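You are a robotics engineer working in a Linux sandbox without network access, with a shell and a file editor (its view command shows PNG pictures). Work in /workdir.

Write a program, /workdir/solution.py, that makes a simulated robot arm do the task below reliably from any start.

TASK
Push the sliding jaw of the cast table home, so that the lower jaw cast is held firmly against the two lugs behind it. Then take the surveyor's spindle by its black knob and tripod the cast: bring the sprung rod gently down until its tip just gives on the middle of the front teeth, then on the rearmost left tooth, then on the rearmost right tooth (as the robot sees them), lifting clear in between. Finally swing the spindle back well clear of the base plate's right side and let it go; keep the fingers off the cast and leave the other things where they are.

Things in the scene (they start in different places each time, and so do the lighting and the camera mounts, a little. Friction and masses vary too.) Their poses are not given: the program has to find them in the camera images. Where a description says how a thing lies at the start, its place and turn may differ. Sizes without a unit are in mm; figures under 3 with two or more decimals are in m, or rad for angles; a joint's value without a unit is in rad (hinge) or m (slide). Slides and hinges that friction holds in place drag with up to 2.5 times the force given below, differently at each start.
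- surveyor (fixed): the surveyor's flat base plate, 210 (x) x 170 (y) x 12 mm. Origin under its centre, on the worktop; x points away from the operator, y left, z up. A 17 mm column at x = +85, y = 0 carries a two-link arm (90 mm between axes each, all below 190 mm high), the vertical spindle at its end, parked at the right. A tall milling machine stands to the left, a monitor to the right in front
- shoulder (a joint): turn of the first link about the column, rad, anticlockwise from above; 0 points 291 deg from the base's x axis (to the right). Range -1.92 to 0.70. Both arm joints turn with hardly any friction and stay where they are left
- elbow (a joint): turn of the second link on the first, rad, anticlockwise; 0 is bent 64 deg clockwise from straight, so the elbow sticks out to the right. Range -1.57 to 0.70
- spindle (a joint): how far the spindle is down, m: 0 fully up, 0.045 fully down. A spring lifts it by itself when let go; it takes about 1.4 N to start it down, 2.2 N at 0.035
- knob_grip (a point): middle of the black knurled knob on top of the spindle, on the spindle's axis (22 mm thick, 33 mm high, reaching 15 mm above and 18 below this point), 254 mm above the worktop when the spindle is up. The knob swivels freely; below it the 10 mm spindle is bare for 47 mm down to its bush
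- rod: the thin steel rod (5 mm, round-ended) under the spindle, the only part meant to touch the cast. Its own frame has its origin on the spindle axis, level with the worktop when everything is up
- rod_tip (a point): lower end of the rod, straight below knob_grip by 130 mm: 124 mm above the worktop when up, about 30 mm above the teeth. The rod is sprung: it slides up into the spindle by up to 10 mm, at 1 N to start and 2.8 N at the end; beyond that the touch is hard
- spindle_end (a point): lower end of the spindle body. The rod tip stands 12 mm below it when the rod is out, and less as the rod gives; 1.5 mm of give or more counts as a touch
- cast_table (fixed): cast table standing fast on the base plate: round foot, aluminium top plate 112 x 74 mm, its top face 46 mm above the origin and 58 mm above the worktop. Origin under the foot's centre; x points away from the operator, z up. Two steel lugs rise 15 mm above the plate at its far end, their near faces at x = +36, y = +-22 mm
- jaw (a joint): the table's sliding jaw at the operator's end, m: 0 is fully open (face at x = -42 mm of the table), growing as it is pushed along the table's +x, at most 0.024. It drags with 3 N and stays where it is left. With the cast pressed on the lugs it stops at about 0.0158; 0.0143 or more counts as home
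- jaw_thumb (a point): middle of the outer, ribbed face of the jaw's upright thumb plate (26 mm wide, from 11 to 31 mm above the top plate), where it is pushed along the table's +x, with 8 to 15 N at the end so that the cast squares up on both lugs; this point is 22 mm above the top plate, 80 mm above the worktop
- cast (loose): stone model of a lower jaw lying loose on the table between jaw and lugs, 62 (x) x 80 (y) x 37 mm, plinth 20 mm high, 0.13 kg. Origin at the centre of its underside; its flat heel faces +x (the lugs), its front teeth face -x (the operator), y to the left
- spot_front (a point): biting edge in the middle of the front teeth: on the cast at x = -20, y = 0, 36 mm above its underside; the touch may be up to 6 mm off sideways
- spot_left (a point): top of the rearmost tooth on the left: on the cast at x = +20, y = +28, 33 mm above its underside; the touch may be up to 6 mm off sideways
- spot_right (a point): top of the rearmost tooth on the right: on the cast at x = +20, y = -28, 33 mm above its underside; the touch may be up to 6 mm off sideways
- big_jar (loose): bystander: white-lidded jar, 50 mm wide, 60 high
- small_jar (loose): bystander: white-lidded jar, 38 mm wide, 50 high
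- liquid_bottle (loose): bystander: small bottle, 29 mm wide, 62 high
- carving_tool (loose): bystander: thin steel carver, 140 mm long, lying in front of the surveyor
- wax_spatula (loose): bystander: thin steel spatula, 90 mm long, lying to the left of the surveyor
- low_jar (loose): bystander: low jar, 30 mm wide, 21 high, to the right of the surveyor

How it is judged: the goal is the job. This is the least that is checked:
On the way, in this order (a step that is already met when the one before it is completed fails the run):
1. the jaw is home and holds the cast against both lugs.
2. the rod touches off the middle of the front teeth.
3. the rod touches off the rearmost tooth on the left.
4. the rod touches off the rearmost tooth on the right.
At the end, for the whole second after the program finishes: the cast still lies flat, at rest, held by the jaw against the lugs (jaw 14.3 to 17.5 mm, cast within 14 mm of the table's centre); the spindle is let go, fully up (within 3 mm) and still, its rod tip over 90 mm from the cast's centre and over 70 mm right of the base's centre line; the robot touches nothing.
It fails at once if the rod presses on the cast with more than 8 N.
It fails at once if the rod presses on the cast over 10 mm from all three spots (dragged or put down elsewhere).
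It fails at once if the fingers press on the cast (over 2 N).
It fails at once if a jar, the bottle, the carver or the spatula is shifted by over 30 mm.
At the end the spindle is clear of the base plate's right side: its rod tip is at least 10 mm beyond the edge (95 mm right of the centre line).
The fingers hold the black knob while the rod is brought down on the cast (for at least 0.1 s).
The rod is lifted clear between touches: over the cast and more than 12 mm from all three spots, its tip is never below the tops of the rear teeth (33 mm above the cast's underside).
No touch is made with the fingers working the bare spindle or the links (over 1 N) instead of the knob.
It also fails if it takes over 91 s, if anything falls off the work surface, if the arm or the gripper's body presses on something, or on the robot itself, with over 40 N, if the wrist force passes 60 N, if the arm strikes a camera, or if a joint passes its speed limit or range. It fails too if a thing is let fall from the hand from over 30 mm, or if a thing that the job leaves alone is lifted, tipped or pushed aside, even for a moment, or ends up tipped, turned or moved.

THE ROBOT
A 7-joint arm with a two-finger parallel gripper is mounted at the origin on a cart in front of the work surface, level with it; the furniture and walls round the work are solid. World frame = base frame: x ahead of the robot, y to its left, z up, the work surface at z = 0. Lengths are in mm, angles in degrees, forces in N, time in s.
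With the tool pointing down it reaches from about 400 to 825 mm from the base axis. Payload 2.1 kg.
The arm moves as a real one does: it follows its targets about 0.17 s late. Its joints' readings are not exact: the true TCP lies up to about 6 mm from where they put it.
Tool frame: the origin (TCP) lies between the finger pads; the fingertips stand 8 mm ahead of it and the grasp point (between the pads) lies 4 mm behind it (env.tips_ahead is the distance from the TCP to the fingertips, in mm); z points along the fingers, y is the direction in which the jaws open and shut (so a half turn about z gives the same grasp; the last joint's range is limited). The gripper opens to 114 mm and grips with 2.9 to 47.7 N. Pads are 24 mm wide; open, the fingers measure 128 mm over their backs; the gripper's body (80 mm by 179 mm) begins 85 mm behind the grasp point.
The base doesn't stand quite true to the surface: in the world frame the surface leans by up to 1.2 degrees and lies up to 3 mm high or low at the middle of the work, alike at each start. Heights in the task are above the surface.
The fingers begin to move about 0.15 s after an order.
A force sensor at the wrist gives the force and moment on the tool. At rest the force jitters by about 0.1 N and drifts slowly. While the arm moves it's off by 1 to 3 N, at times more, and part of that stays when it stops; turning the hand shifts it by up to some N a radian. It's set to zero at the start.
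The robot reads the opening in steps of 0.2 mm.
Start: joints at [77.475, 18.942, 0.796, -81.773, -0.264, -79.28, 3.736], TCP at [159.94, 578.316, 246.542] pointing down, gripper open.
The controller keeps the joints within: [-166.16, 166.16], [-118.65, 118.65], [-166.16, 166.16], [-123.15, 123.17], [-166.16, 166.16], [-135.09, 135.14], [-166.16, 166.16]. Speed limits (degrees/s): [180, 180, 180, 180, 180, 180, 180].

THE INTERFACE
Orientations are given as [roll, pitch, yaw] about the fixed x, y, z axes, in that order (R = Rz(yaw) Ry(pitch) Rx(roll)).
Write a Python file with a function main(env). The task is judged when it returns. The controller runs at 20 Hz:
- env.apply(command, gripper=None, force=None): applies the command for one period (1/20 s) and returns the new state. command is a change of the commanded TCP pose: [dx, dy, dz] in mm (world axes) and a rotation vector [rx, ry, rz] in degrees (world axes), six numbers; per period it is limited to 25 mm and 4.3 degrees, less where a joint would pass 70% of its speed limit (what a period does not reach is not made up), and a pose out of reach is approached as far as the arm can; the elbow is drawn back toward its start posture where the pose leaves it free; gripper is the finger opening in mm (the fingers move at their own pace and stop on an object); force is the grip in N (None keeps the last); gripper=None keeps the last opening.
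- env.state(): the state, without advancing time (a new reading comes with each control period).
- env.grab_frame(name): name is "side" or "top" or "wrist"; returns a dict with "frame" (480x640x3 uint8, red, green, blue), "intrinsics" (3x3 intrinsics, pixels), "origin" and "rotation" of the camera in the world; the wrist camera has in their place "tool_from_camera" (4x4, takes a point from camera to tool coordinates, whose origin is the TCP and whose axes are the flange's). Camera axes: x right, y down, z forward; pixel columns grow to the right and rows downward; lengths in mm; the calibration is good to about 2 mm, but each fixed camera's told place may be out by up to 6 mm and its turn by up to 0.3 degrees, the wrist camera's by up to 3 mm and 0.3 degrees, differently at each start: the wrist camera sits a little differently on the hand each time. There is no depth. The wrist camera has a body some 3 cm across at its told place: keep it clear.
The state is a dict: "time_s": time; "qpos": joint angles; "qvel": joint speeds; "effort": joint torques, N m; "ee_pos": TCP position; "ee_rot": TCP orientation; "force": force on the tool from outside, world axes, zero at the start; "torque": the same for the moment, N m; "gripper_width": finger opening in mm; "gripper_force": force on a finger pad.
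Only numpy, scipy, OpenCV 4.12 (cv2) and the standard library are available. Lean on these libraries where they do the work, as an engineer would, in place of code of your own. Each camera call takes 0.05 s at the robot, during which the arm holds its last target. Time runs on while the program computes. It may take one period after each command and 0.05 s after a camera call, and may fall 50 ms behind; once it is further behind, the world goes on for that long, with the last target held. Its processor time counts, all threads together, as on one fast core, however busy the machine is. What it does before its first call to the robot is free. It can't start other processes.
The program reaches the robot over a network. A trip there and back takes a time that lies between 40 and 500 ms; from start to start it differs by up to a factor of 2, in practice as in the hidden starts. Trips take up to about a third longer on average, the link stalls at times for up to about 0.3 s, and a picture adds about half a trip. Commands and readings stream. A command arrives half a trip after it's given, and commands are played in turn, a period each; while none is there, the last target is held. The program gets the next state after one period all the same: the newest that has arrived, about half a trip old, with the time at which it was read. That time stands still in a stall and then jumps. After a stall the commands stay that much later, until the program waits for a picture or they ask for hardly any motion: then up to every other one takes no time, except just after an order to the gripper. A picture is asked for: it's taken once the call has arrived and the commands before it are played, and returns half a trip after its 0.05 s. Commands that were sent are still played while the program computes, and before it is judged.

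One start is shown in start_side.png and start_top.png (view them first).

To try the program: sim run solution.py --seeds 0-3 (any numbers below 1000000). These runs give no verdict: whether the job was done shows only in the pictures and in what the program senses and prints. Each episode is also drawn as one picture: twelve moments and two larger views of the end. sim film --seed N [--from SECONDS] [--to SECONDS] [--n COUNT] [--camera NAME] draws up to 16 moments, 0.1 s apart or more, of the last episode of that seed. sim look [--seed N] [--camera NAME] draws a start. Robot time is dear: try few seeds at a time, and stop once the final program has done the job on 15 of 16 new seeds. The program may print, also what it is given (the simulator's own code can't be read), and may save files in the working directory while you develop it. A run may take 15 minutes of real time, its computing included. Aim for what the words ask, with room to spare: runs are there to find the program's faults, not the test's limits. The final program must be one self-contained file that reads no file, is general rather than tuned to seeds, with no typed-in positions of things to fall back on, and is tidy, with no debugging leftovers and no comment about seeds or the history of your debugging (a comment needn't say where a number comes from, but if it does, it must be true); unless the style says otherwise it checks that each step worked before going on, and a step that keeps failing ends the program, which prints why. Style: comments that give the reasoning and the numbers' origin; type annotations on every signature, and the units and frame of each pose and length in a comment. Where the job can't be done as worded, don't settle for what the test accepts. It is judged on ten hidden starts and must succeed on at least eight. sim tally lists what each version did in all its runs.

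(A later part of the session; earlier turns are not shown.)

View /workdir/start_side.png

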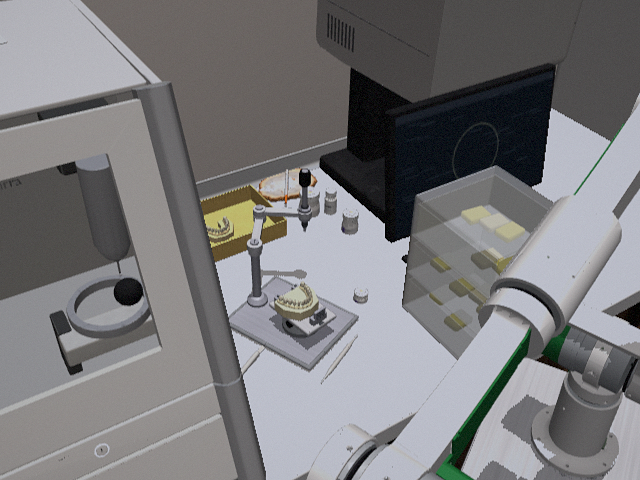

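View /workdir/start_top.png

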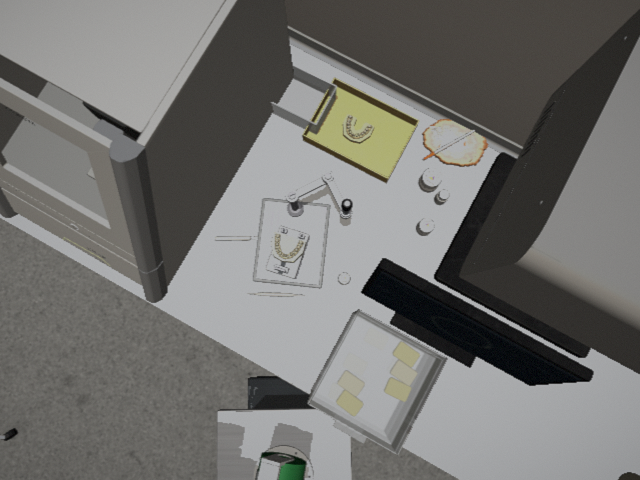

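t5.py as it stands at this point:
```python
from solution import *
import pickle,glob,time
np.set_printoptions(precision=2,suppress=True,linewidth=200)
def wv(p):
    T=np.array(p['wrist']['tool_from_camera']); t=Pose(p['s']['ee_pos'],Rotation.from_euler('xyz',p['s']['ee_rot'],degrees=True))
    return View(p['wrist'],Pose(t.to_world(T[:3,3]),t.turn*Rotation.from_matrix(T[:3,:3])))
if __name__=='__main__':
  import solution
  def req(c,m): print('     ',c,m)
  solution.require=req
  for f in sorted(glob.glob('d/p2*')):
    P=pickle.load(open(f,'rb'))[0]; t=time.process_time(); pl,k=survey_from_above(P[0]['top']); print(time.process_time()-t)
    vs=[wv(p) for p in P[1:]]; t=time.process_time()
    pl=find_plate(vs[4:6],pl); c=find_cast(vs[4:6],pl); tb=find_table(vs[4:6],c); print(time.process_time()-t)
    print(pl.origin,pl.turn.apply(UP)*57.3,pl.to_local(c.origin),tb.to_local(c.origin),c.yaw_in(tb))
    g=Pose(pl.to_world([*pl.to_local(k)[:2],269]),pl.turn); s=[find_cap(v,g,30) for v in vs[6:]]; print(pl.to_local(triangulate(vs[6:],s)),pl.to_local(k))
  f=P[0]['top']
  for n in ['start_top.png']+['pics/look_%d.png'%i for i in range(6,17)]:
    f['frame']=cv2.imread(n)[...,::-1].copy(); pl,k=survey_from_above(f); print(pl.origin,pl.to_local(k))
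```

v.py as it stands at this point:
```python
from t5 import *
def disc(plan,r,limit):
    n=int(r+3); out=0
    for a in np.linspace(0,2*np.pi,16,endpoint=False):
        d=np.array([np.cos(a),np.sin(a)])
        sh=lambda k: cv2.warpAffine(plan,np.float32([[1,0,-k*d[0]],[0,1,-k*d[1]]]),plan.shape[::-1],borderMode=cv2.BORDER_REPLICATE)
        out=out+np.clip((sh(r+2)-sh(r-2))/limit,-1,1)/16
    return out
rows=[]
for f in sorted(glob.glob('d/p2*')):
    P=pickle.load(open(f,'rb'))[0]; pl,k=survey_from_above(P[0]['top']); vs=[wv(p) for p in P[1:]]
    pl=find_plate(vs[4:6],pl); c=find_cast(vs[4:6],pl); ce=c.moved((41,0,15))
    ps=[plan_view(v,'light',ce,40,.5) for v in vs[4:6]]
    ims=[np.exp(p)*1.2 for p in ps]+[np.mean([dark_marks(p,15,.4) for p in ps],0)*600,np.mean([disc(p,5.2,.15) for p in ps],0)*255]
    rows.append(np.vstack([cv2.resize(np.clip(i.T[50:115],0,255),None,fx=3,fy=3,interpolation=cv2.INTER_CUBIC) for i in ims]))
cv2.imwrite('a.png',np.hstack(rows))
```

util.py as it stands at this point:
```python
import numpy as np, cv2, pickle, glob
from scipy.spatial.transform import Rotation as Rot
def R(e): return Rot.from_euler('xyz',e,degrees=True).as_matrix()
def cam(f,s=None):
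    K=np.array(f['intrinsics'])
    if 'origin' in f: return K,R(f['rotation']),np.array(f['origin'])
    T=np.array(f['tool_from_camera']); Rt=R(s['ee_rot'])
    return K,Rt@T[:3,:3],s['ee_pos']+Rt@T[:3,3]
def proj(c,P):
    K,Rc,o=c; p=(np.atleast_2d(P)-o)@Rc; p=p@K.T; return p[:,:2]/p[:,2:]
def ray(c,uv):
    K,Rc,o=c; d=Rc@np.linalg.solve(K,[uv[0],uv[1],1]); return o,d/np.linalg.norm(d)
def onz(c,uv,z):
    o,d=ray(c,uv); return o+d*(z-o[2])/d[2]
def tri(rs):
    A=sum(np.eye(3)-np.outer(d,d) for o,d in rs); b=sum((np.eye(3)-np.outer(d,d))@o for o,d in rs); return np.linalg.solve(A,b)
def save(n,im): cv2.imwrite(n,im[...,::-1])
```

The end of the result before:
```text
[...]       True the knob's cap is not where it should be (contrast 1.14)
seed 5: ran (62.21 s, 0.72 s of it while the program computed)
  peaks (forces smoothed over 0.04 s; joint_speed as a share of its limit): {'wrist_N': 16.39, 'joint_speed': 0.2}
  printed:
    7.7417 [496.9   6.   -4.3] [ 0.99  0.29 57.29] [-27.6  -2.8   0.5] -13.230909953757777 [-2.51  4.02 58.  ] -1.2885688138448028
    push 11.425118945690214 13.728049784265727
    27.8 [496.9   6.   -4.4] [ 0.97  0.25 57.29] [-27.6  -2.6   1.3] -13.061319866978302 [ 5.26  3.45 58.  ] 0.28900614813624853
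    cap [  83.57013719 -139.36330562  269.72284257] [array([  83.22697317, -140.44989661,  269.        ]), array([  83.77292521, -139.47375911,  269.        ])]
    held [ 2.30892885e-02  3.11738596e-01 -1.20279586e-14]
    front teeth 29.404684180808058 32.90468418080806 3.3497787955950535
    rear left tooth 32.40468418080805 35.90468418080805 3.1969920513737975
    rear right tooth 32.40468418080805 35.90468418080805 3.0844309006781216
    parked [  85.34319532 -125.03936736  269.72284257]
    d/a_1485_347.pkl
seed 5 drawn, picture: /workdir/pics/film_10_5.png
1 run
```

```bash
cd /workdir; cat > plot.py <<'E'
from t5 import *
import sys
def plot(series,W=1900,H=300):
    im=np.full((H,W,3),255,np.uint8); t=series[0][0]
    lo=min(y.min() for _,y in series);hi=max(y.max() for _,y in series)
    for v in np.linspace(lo,hi,6):
        y=int(H-15-(v-lo)/(hi-lo)*(H-30)); cv2.line(im,(0,y),(W,y),(220,)*3); cv2.putText(im,'%.1f'%v,(0,y),0,.5,(0,0,0))
    for v in range(int(t[0])+1,int(t[-1])+1):
        x=int((v-t[0])/(t[-1]-t[0])*W); cv2.line(im,(x,0),(x,H),(220,)*3); cv2.putText(im,str(v),(x,H-2),0,.4,(0,0,0))
    for (x,y),c in zip(series,[(0,0,255),(0,160,0),(255,0,0),(0,0,0)]):
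        cv2.polylines(im,[np.int32(np.c_[(x-t[0])/(t[-1]-t[0])*W,H-15-(y-lo)/(hi-lo)*(H-30)])],False,c)
    return im
if __name__=='__main__':
    P,L=pickle.load(open(sys.argv[1],'rb'))
    t=np.array([l[1]['time_s'] for l in L]);F=np.array([l[1]['force'] for l in L]);X=np.array([l[1]['ee_pos'] for l in L]);C=np.cumsum([l[0][:3] for l in L],0)+[159.94,578.316,246.542]
    low=X[:,2]<90; m=(t>=t[low][0]+.5)&(t<=t[low][-1]); d=X[m][np.argmax(X[m,0])]-X[m][10]; d/=np.linalg.norm(d)
    ims=[plot([(t[m],F[m,i]) for i in range(3)],H=400),plot([(t[m],(X[m]-X[m][10])@d),(t[m],(C[m]-X[m][10])@d)],H=400)]
    m=t>t[low][-1]+14
    ims+=[plot([(t[m],F[m,i]) for i in range(3)],H=400),plot([(t[m],X[m,2].clip(0,270))])]
    cv2.imwrite('a.png',np.vstack(ims))
    k=[i for i,p in enumerate(P) if p['n']=='side']
    z=lambda im:cv2.resize(im,(620,620),interpolation=cv2.INTER_CUBIC)[...,::-1]
    if k: cv2.imwrite('b.png',np.vstack([np.hstack([z(P[i-1]['wrist']['frame'][140:280,250:390]) for i in k]),np.hstack([z(P[i]['side']['frame'][240:360,230:350]) for i in k])]))
E
python3 plot.py d/a_1485_347.pkl
```

View /workdir/a.png

View /workdir/b.png

View /workdir/pics/film_10_5.png

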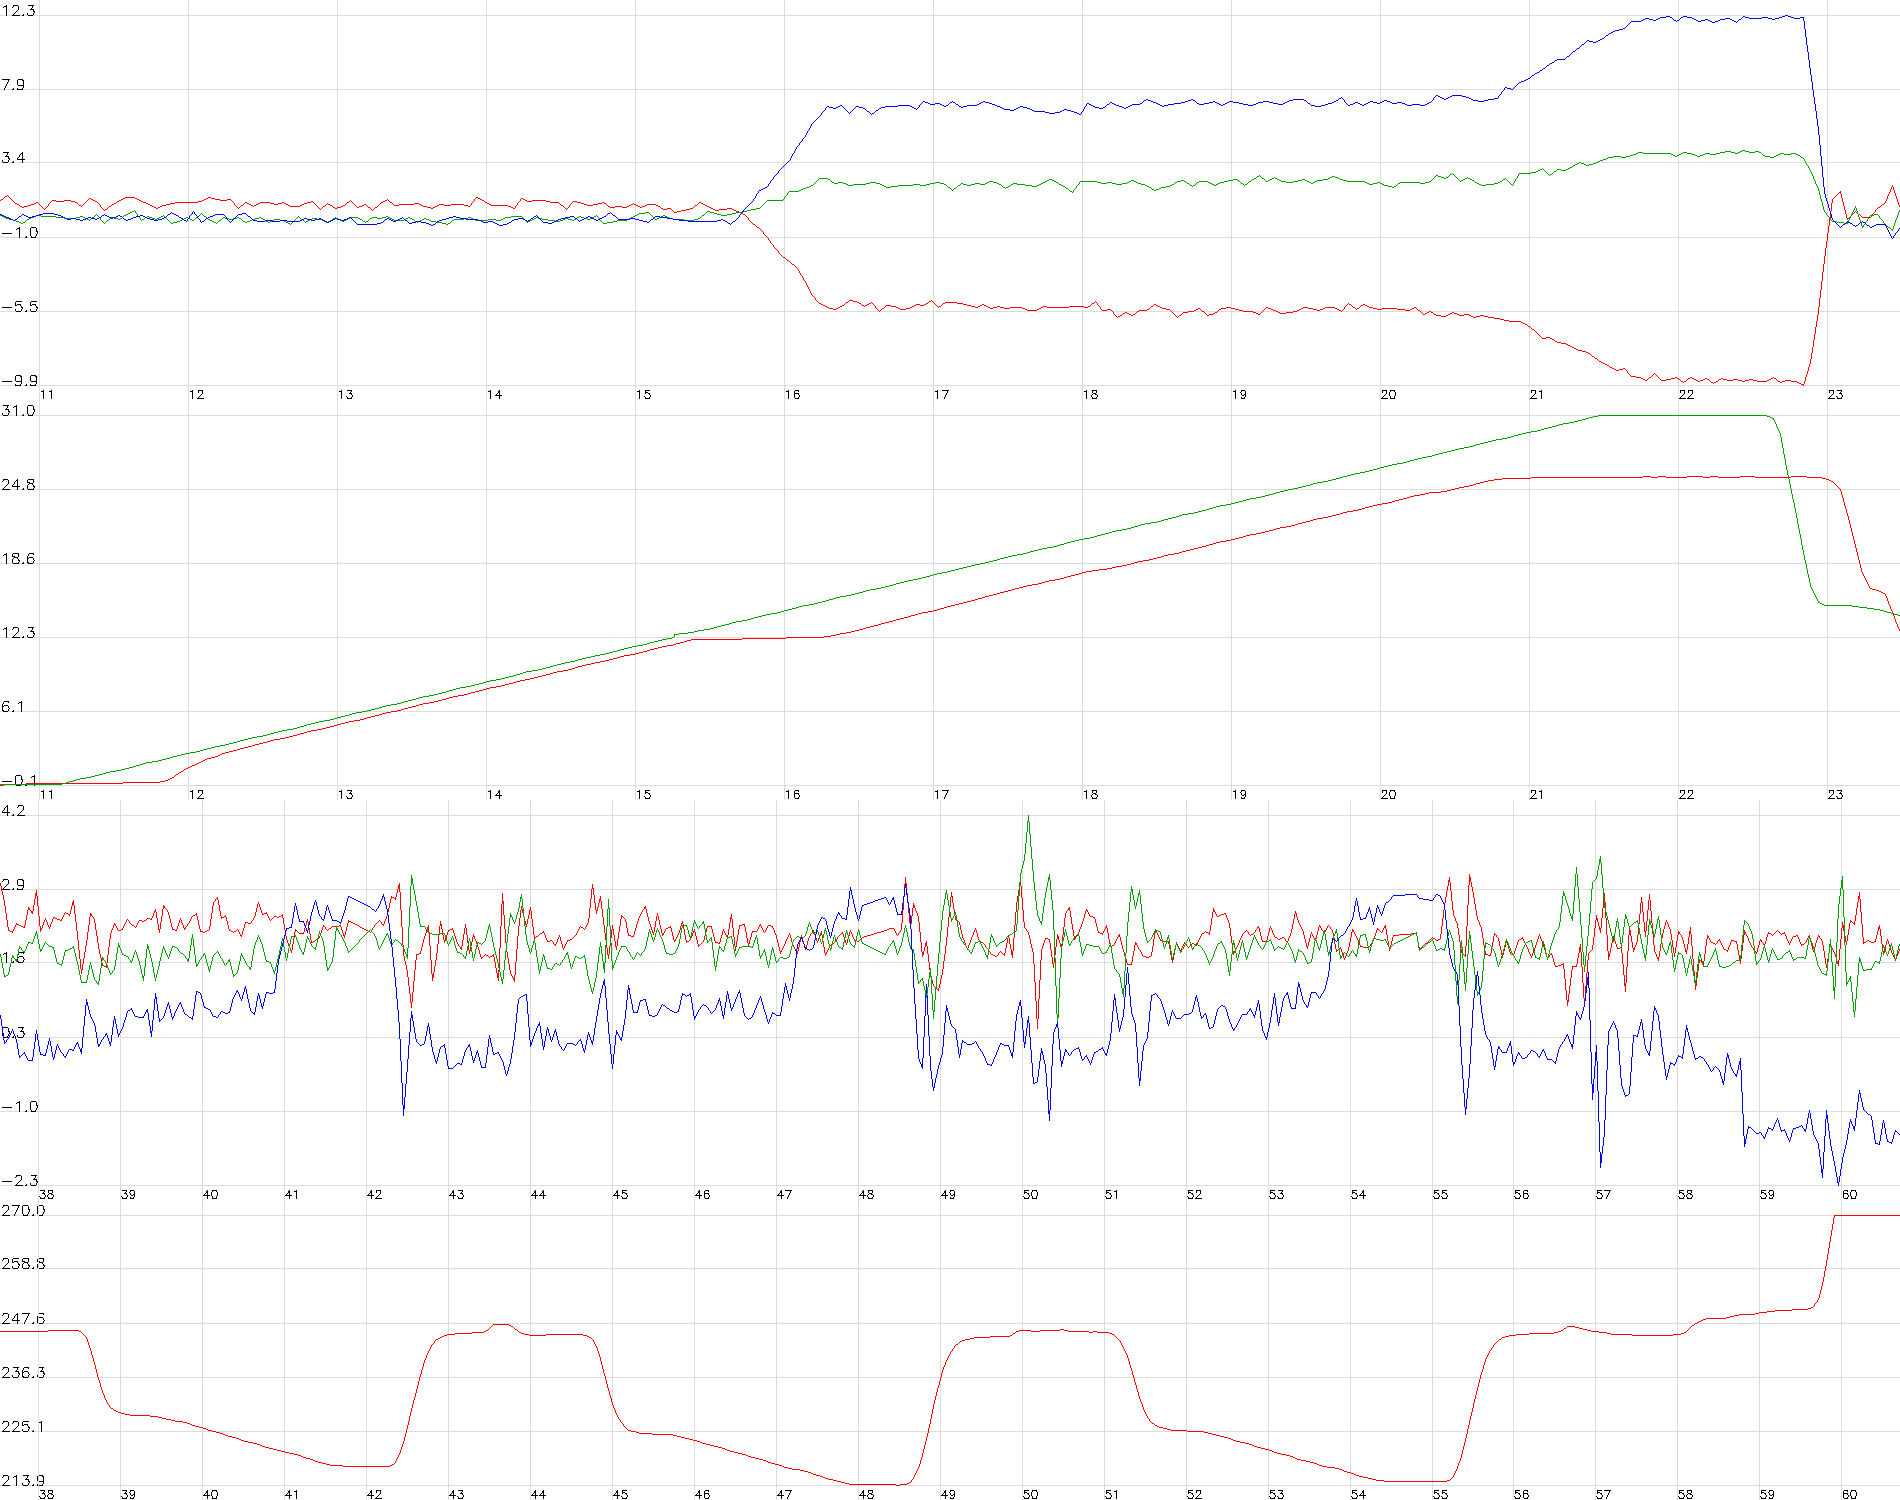

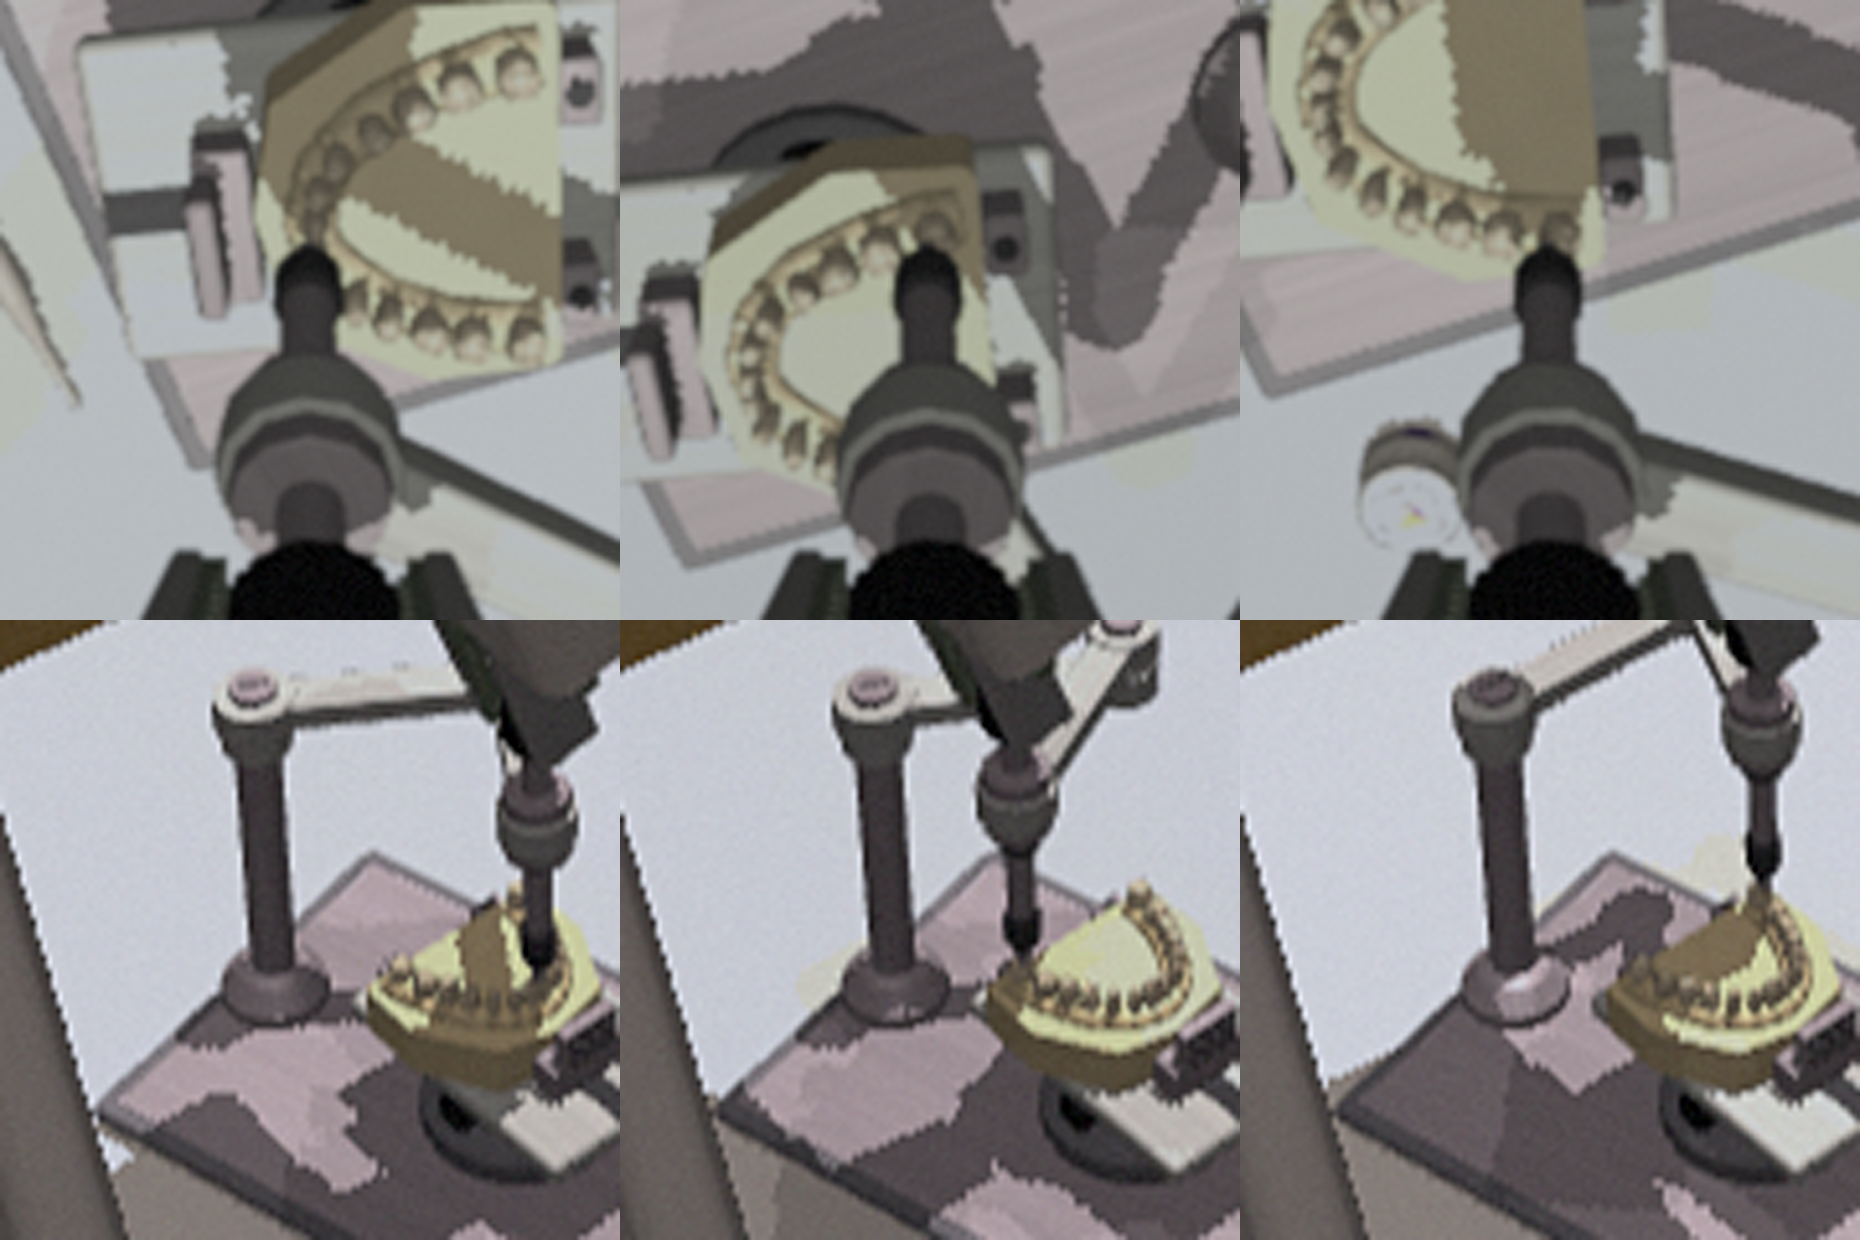

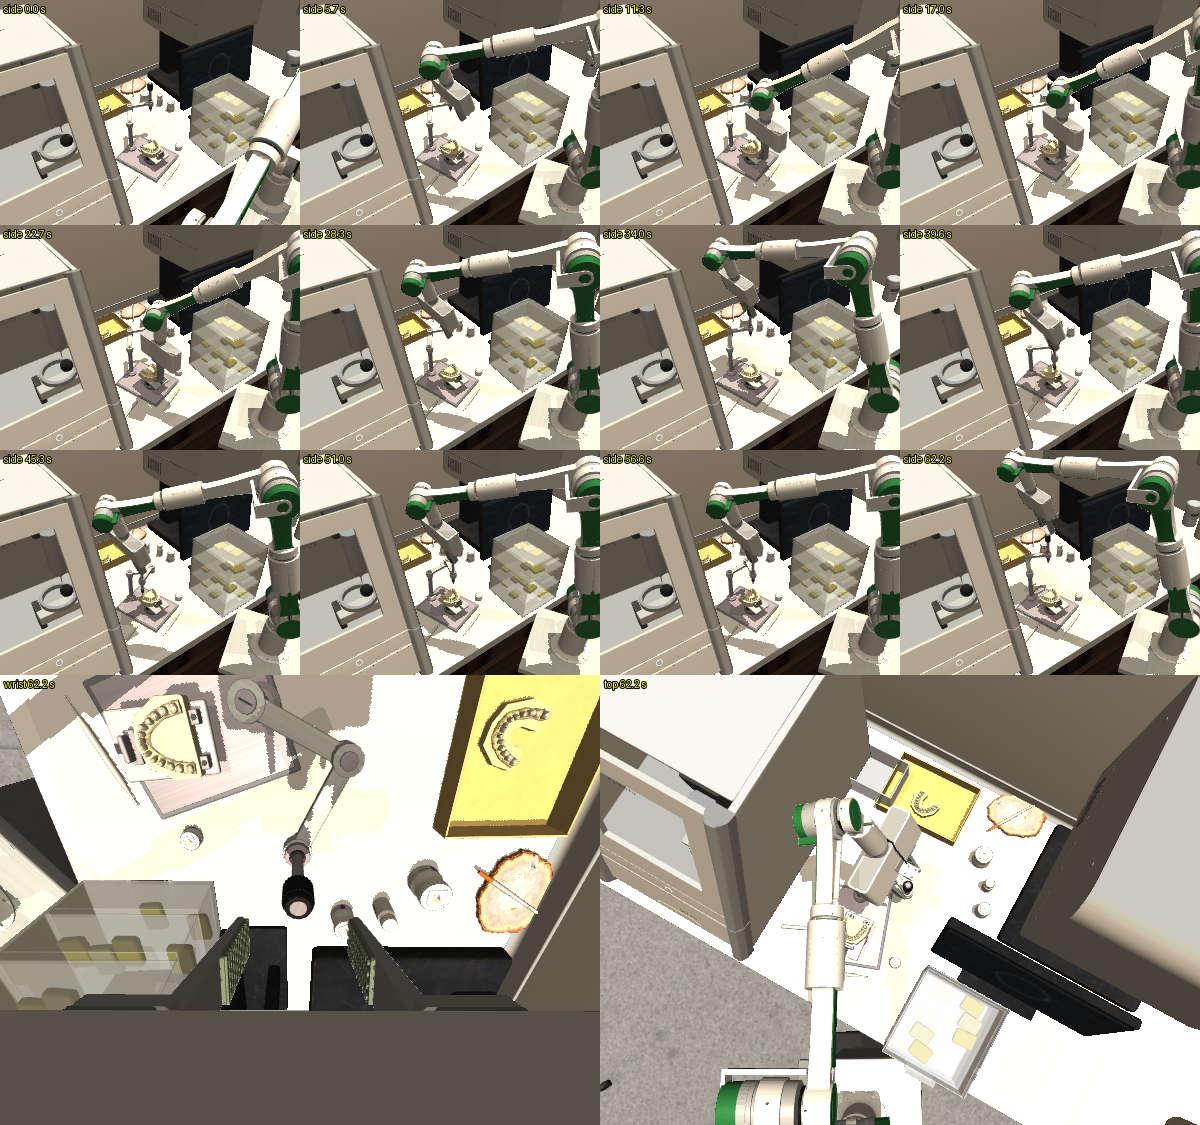

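```bash
cd /workdir; cat > v.py <<'E'
from plot import *
P,L=pickle.load(open('d/a_1485_347.pkl','rb'))
t=np.array([l[1]['time_s'] for l in L]);F=np.array([l[1]['force'] for l in L]);X=np.array([l[1]['ee_pos'] for l in L]);C=np.cumsum([l[0][:3] for l in L],0)+[159.94,578.316,246.542]
for i in np.where((t>10.5)&(t<23))[0][::8]: print(round(t[i],2),X[i],X[i]-C[i],F[i],L[i][1]['torque'],L[i][1]['ee_rot'],L[i][1]['gripper_width'])
cv2.imwrite('a.png',np.vstack([plot([(t[m],(X-C)[m,i].clip(-3,3)) for i in range(3)],H=450) for m in (t<20,(t>23)&(t<42),t>42)]))
E
python3 v.py; sim film --seed 5 --from 14 --to 23 --n 4 --camera wrist
```

View /workdir/a.png

```text
10.52 [405.45  41.2   78.3 ] [0.19 1.56 0.79] [0.63 0.09 0.3 ] [ 0.02 -0.08 -0.01] [-179.24    0.64   65.28] 0.408
10.93 [405.33  39.72  77.58] [0.07 0.08 0.07] [0.86 0.09 0.13] [ 0.01 -0.07 -0.  ] [-179.23    0.67   65.08] 0.408
11.33 [405.28  39.51  77.44] [-0.53  0.13 -0.07] [ 1.28 -0.07  0.15] [ 0.   -0.08  0.  ] [-179.21    0.69   65.07] 0.408
11.72 [405.06  38.87  76.68] [-1.83 -0.01 -0.81] [0.97 0.2  0.05] [ 0.01 -0.07  0.  ] [-179.12    0.75   65.07] 0.408
12.13 [407.14  38.56  77.26] [-0.85  0.19 -0.22] [1.34 0.03 0.11] [ 0.   -0.09 -0.  ] [-179.19    0.7    65.07] 0.408
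12.53 [408.5   38.11  77.44] [-0.57  0.24 -0.02] [ 1.04 -0.17 -0.05] [ 0.   -0.07  0.  ] [-179.21    0.69   65.08] 0.408
12.93 [409.62  37.62  77.44] [-0.54  0.26  0.  ] [ 0.98 -0.14 -0.16] [ 0.01 -0.07 -0.  ] [-179.21    0.68   65.08] 0.408
13.33 [410.7   37.1   77.43] [-0.55  0.25  0.  ] [1.19 0.17 0.05] [ 0.   -0.07 -0.01] [-179.21    0.68   65.08] 0.408
13.73 [411.8   36.59  77.42] [-0.54  0.25  0.01] [ 0.88 -0.26  0.08] [-0.01 -0.08  0.01] [-179.21    0.68   65.07] 0.408
14.13 [412.88  36.09  77.4 ] [-0.54  0.25  0.01] [ 0.85  0.13 -0.26] [ 0.   -0.07  0.  ] [-179.21    0.68   65.07] 0.408
14.53 [413.97  35.58  77.38] [-0.54  0.25  0.01] [0.64 0.06 0.14] [ 0.   -0.07 -0.  ] [-179.21    0.68   65.07] 0.408
14.93 [415.05  35.08  77.37] [-0.55  0.25  0.01] [ 0.72 -0.02  0.  ] [-0.   -0.06 -0.  ] [-179.21    0.68   65.08] 0.408
15.26 [415.94  34.67  77.36] [-0.74  0.35  0.01] [ 0.43 -0.   -0.01] [ 0.   -0.06 -0.  ] [-179.22    0.68   65.08] 0.408
15.73 [416.28  34.36  77.32] [-1.49  0.54 -0.01] [0.26 0.51 0.65] [0.12 0.08 0.01] [-179.11    0.73   65.09] 0.408
16.13 [416.4   34.32  77.28] [-2.46  1.01 -0.03] [-3.65  1.85  4.92] [0.37 0.84 0.02] [-178.98    0.75   65.11] 0.408
16.53 [417.11  34.01  77.26] [-2.83  1.21 -0.03] [-5.21  2.11  6.67] [0.42 1.13 0.01] [-178.94    0.76   65.13] 0.408
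16.93 [418.3   33.49  77.23] [-2.74  1.19 -0.05] [-5.19  2.08  7.12] [0.43 1.13 0.01] [-178.96    0.75   65.12] 0.408
17.33 [419.49  32.97  77.21] [-2.64  1.17 -0.05] [-5.13  2.15  7.1 ] [0.43 1.14 0.02] [-178.97    0.74   65.12] 0.408
17.73 [420.62  32.46  77.2 ] [-2.59  1.17 -0.05] [-5.19  2.24  6.51] [0.42 1.13 0.01] [-178.98    0.74   65.12] 0.408
18.13 [421.61  32.01  77.17] [-2.7   1.22 -0.06] [-5.45  2.16  6.68] [0.44 1.17 0.02] [-178.96    0.74   65.12] 0.408
18.53 [422.62  31.55  77.16] [-2.77  1.28 -0.05] [-5.37  1.91  6.81] [0.43 1.19 0.01] [-178.95    0.75   65.13] 0.408
18.93 [423.76  31.06  77.15] [-2.72  1.29 -0.05] [-5.34  2.24  6.87] [0.45 1.18 0.01] [-178.96    0.74   65.13] 0.408
19.33 [424.83  30.58  77.13] [-2.74  1.31 -0.05] [-5.65  2.29  6.94] [0.45 1.18 0.02] [-178.96    0.74   65.13] 0.408
19.73 [425.91  30.09  77.11] [-2.75  1.33 -0.06] [-5.5   2.42  7.34] [0.45 1.17 0.01] [-178.96    0.74   65.13] 0.408
20.13 [427.01  29.62  77.1 ] [-2.74  1.37 -0.05] [-5.4   2.27  7.04] [0.45 1.18 0.01] [-178.96    0.74   65.13] 0.408
20.53 [427.9   29.2   77.08] [-2.93  1.45 -0.05] [-5.74  2.33  7.49] [0.47 1.24 0.01] [-178.93    0.74   65.14] 0.408
20.93 [428.63  28.87  77.07] [-3.28  1.63 -0.04] [-6.15  2.75  8.24] [0.52 1.36 0.01] [-178.87    0.75   65.14] 0.408
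21.33 [428.7   28.83  77.09] [-4.3   2.09 -0.01] [-7.87  3.43 10.36] [0.65 1.68 0.01] [-178.73    0.78   65.15] 0.408
21.73 [428.71  28.81  77.07] [-4.71  2.26 -0.02] [-9.52  4.07 11.96] [0.78 2.   0.01] [-178.59    0.81   65.15] 0.408
22.13 [428.72  28.8   77.07] [-4.69  2.26 -0.02] [-9.74  3.81 11.93] [0.78 2.04 0.01] [-178.57    0.81   65.16] 0.408
22.53 [428.71  28.81  77.07] [-4.7   2.27 -0.02] [-9.72  4.13 12.13] [0.79 2.03 0.01] [-178.57    0.81   65.16] 0.408
22.93 [428.67  28.88  77.11] [ 9.53 -4.3  -0.23] [-5.54  1.8   5.41] [0.33 1.18 0.02] [-178.85    0.78   65.04] 0.408
picture: /workdir/pics/part_0_5.png
```

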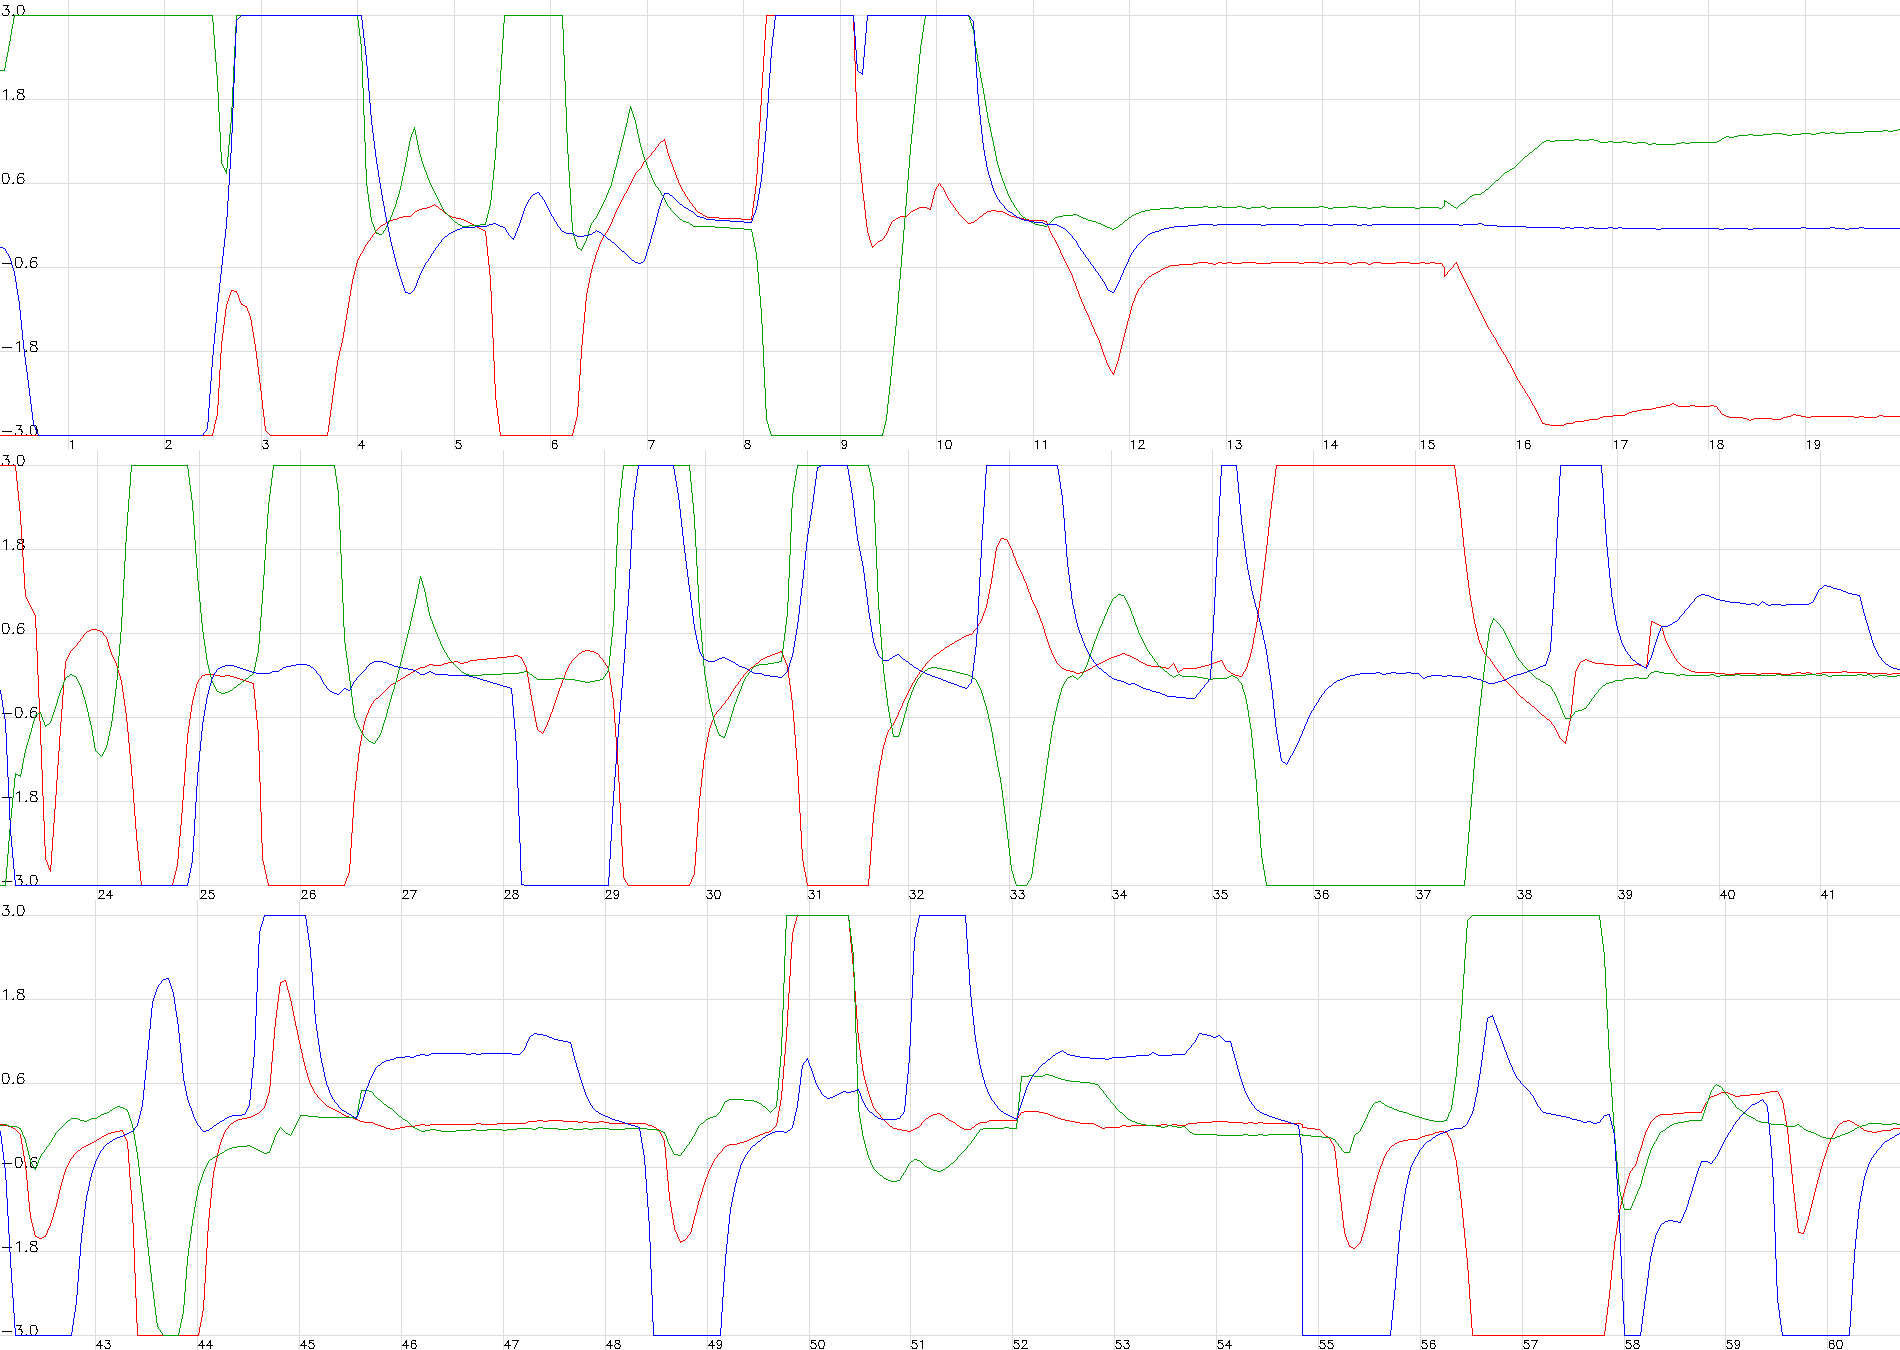

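```bash
cd /workdir; cat > v.py <<'E'
from util import *
P,L=pickle.load(open('d/p1.pkl','rb'))
p=[p for p in P if p['tag']=='f'][0]
T=cam(p['top']);S=cam(p['side']); tcp=p['s']['ee_pos']; Rt=R(p['s']['ee_rot'])
u=np.array([.5,.866,0]);v=np.array([.866,-.5,0]); print(tcp@u,tcp@v)
out=[]
for n,c in(('top',T),('side',S)):
    im=cv2.resize(p[n]['frame'],None,fx=2,fy=2,interpolation=cv2.INTER_CUBIC)
    for k in range(0,450,50): cv2.circle(im,np.int32(proj(c,tcp-k*Rt[:,2])[0]*2),3,(255,0,0),-1)
    for z in (0,578):
        q=np.int32(proj(c,[469*u+k*v+[0,0,z] for k in (200 if z==0 else 430,700)])*2); cv2.line(im,q[0],q[1],(0,255,255))
    out.append(im[:800,100:1050])
save('a.png',np.hstack(out))
E
python3 v.py
```

View /workdir/a.png

```text
214.42002378578385 452.1345450203429
```

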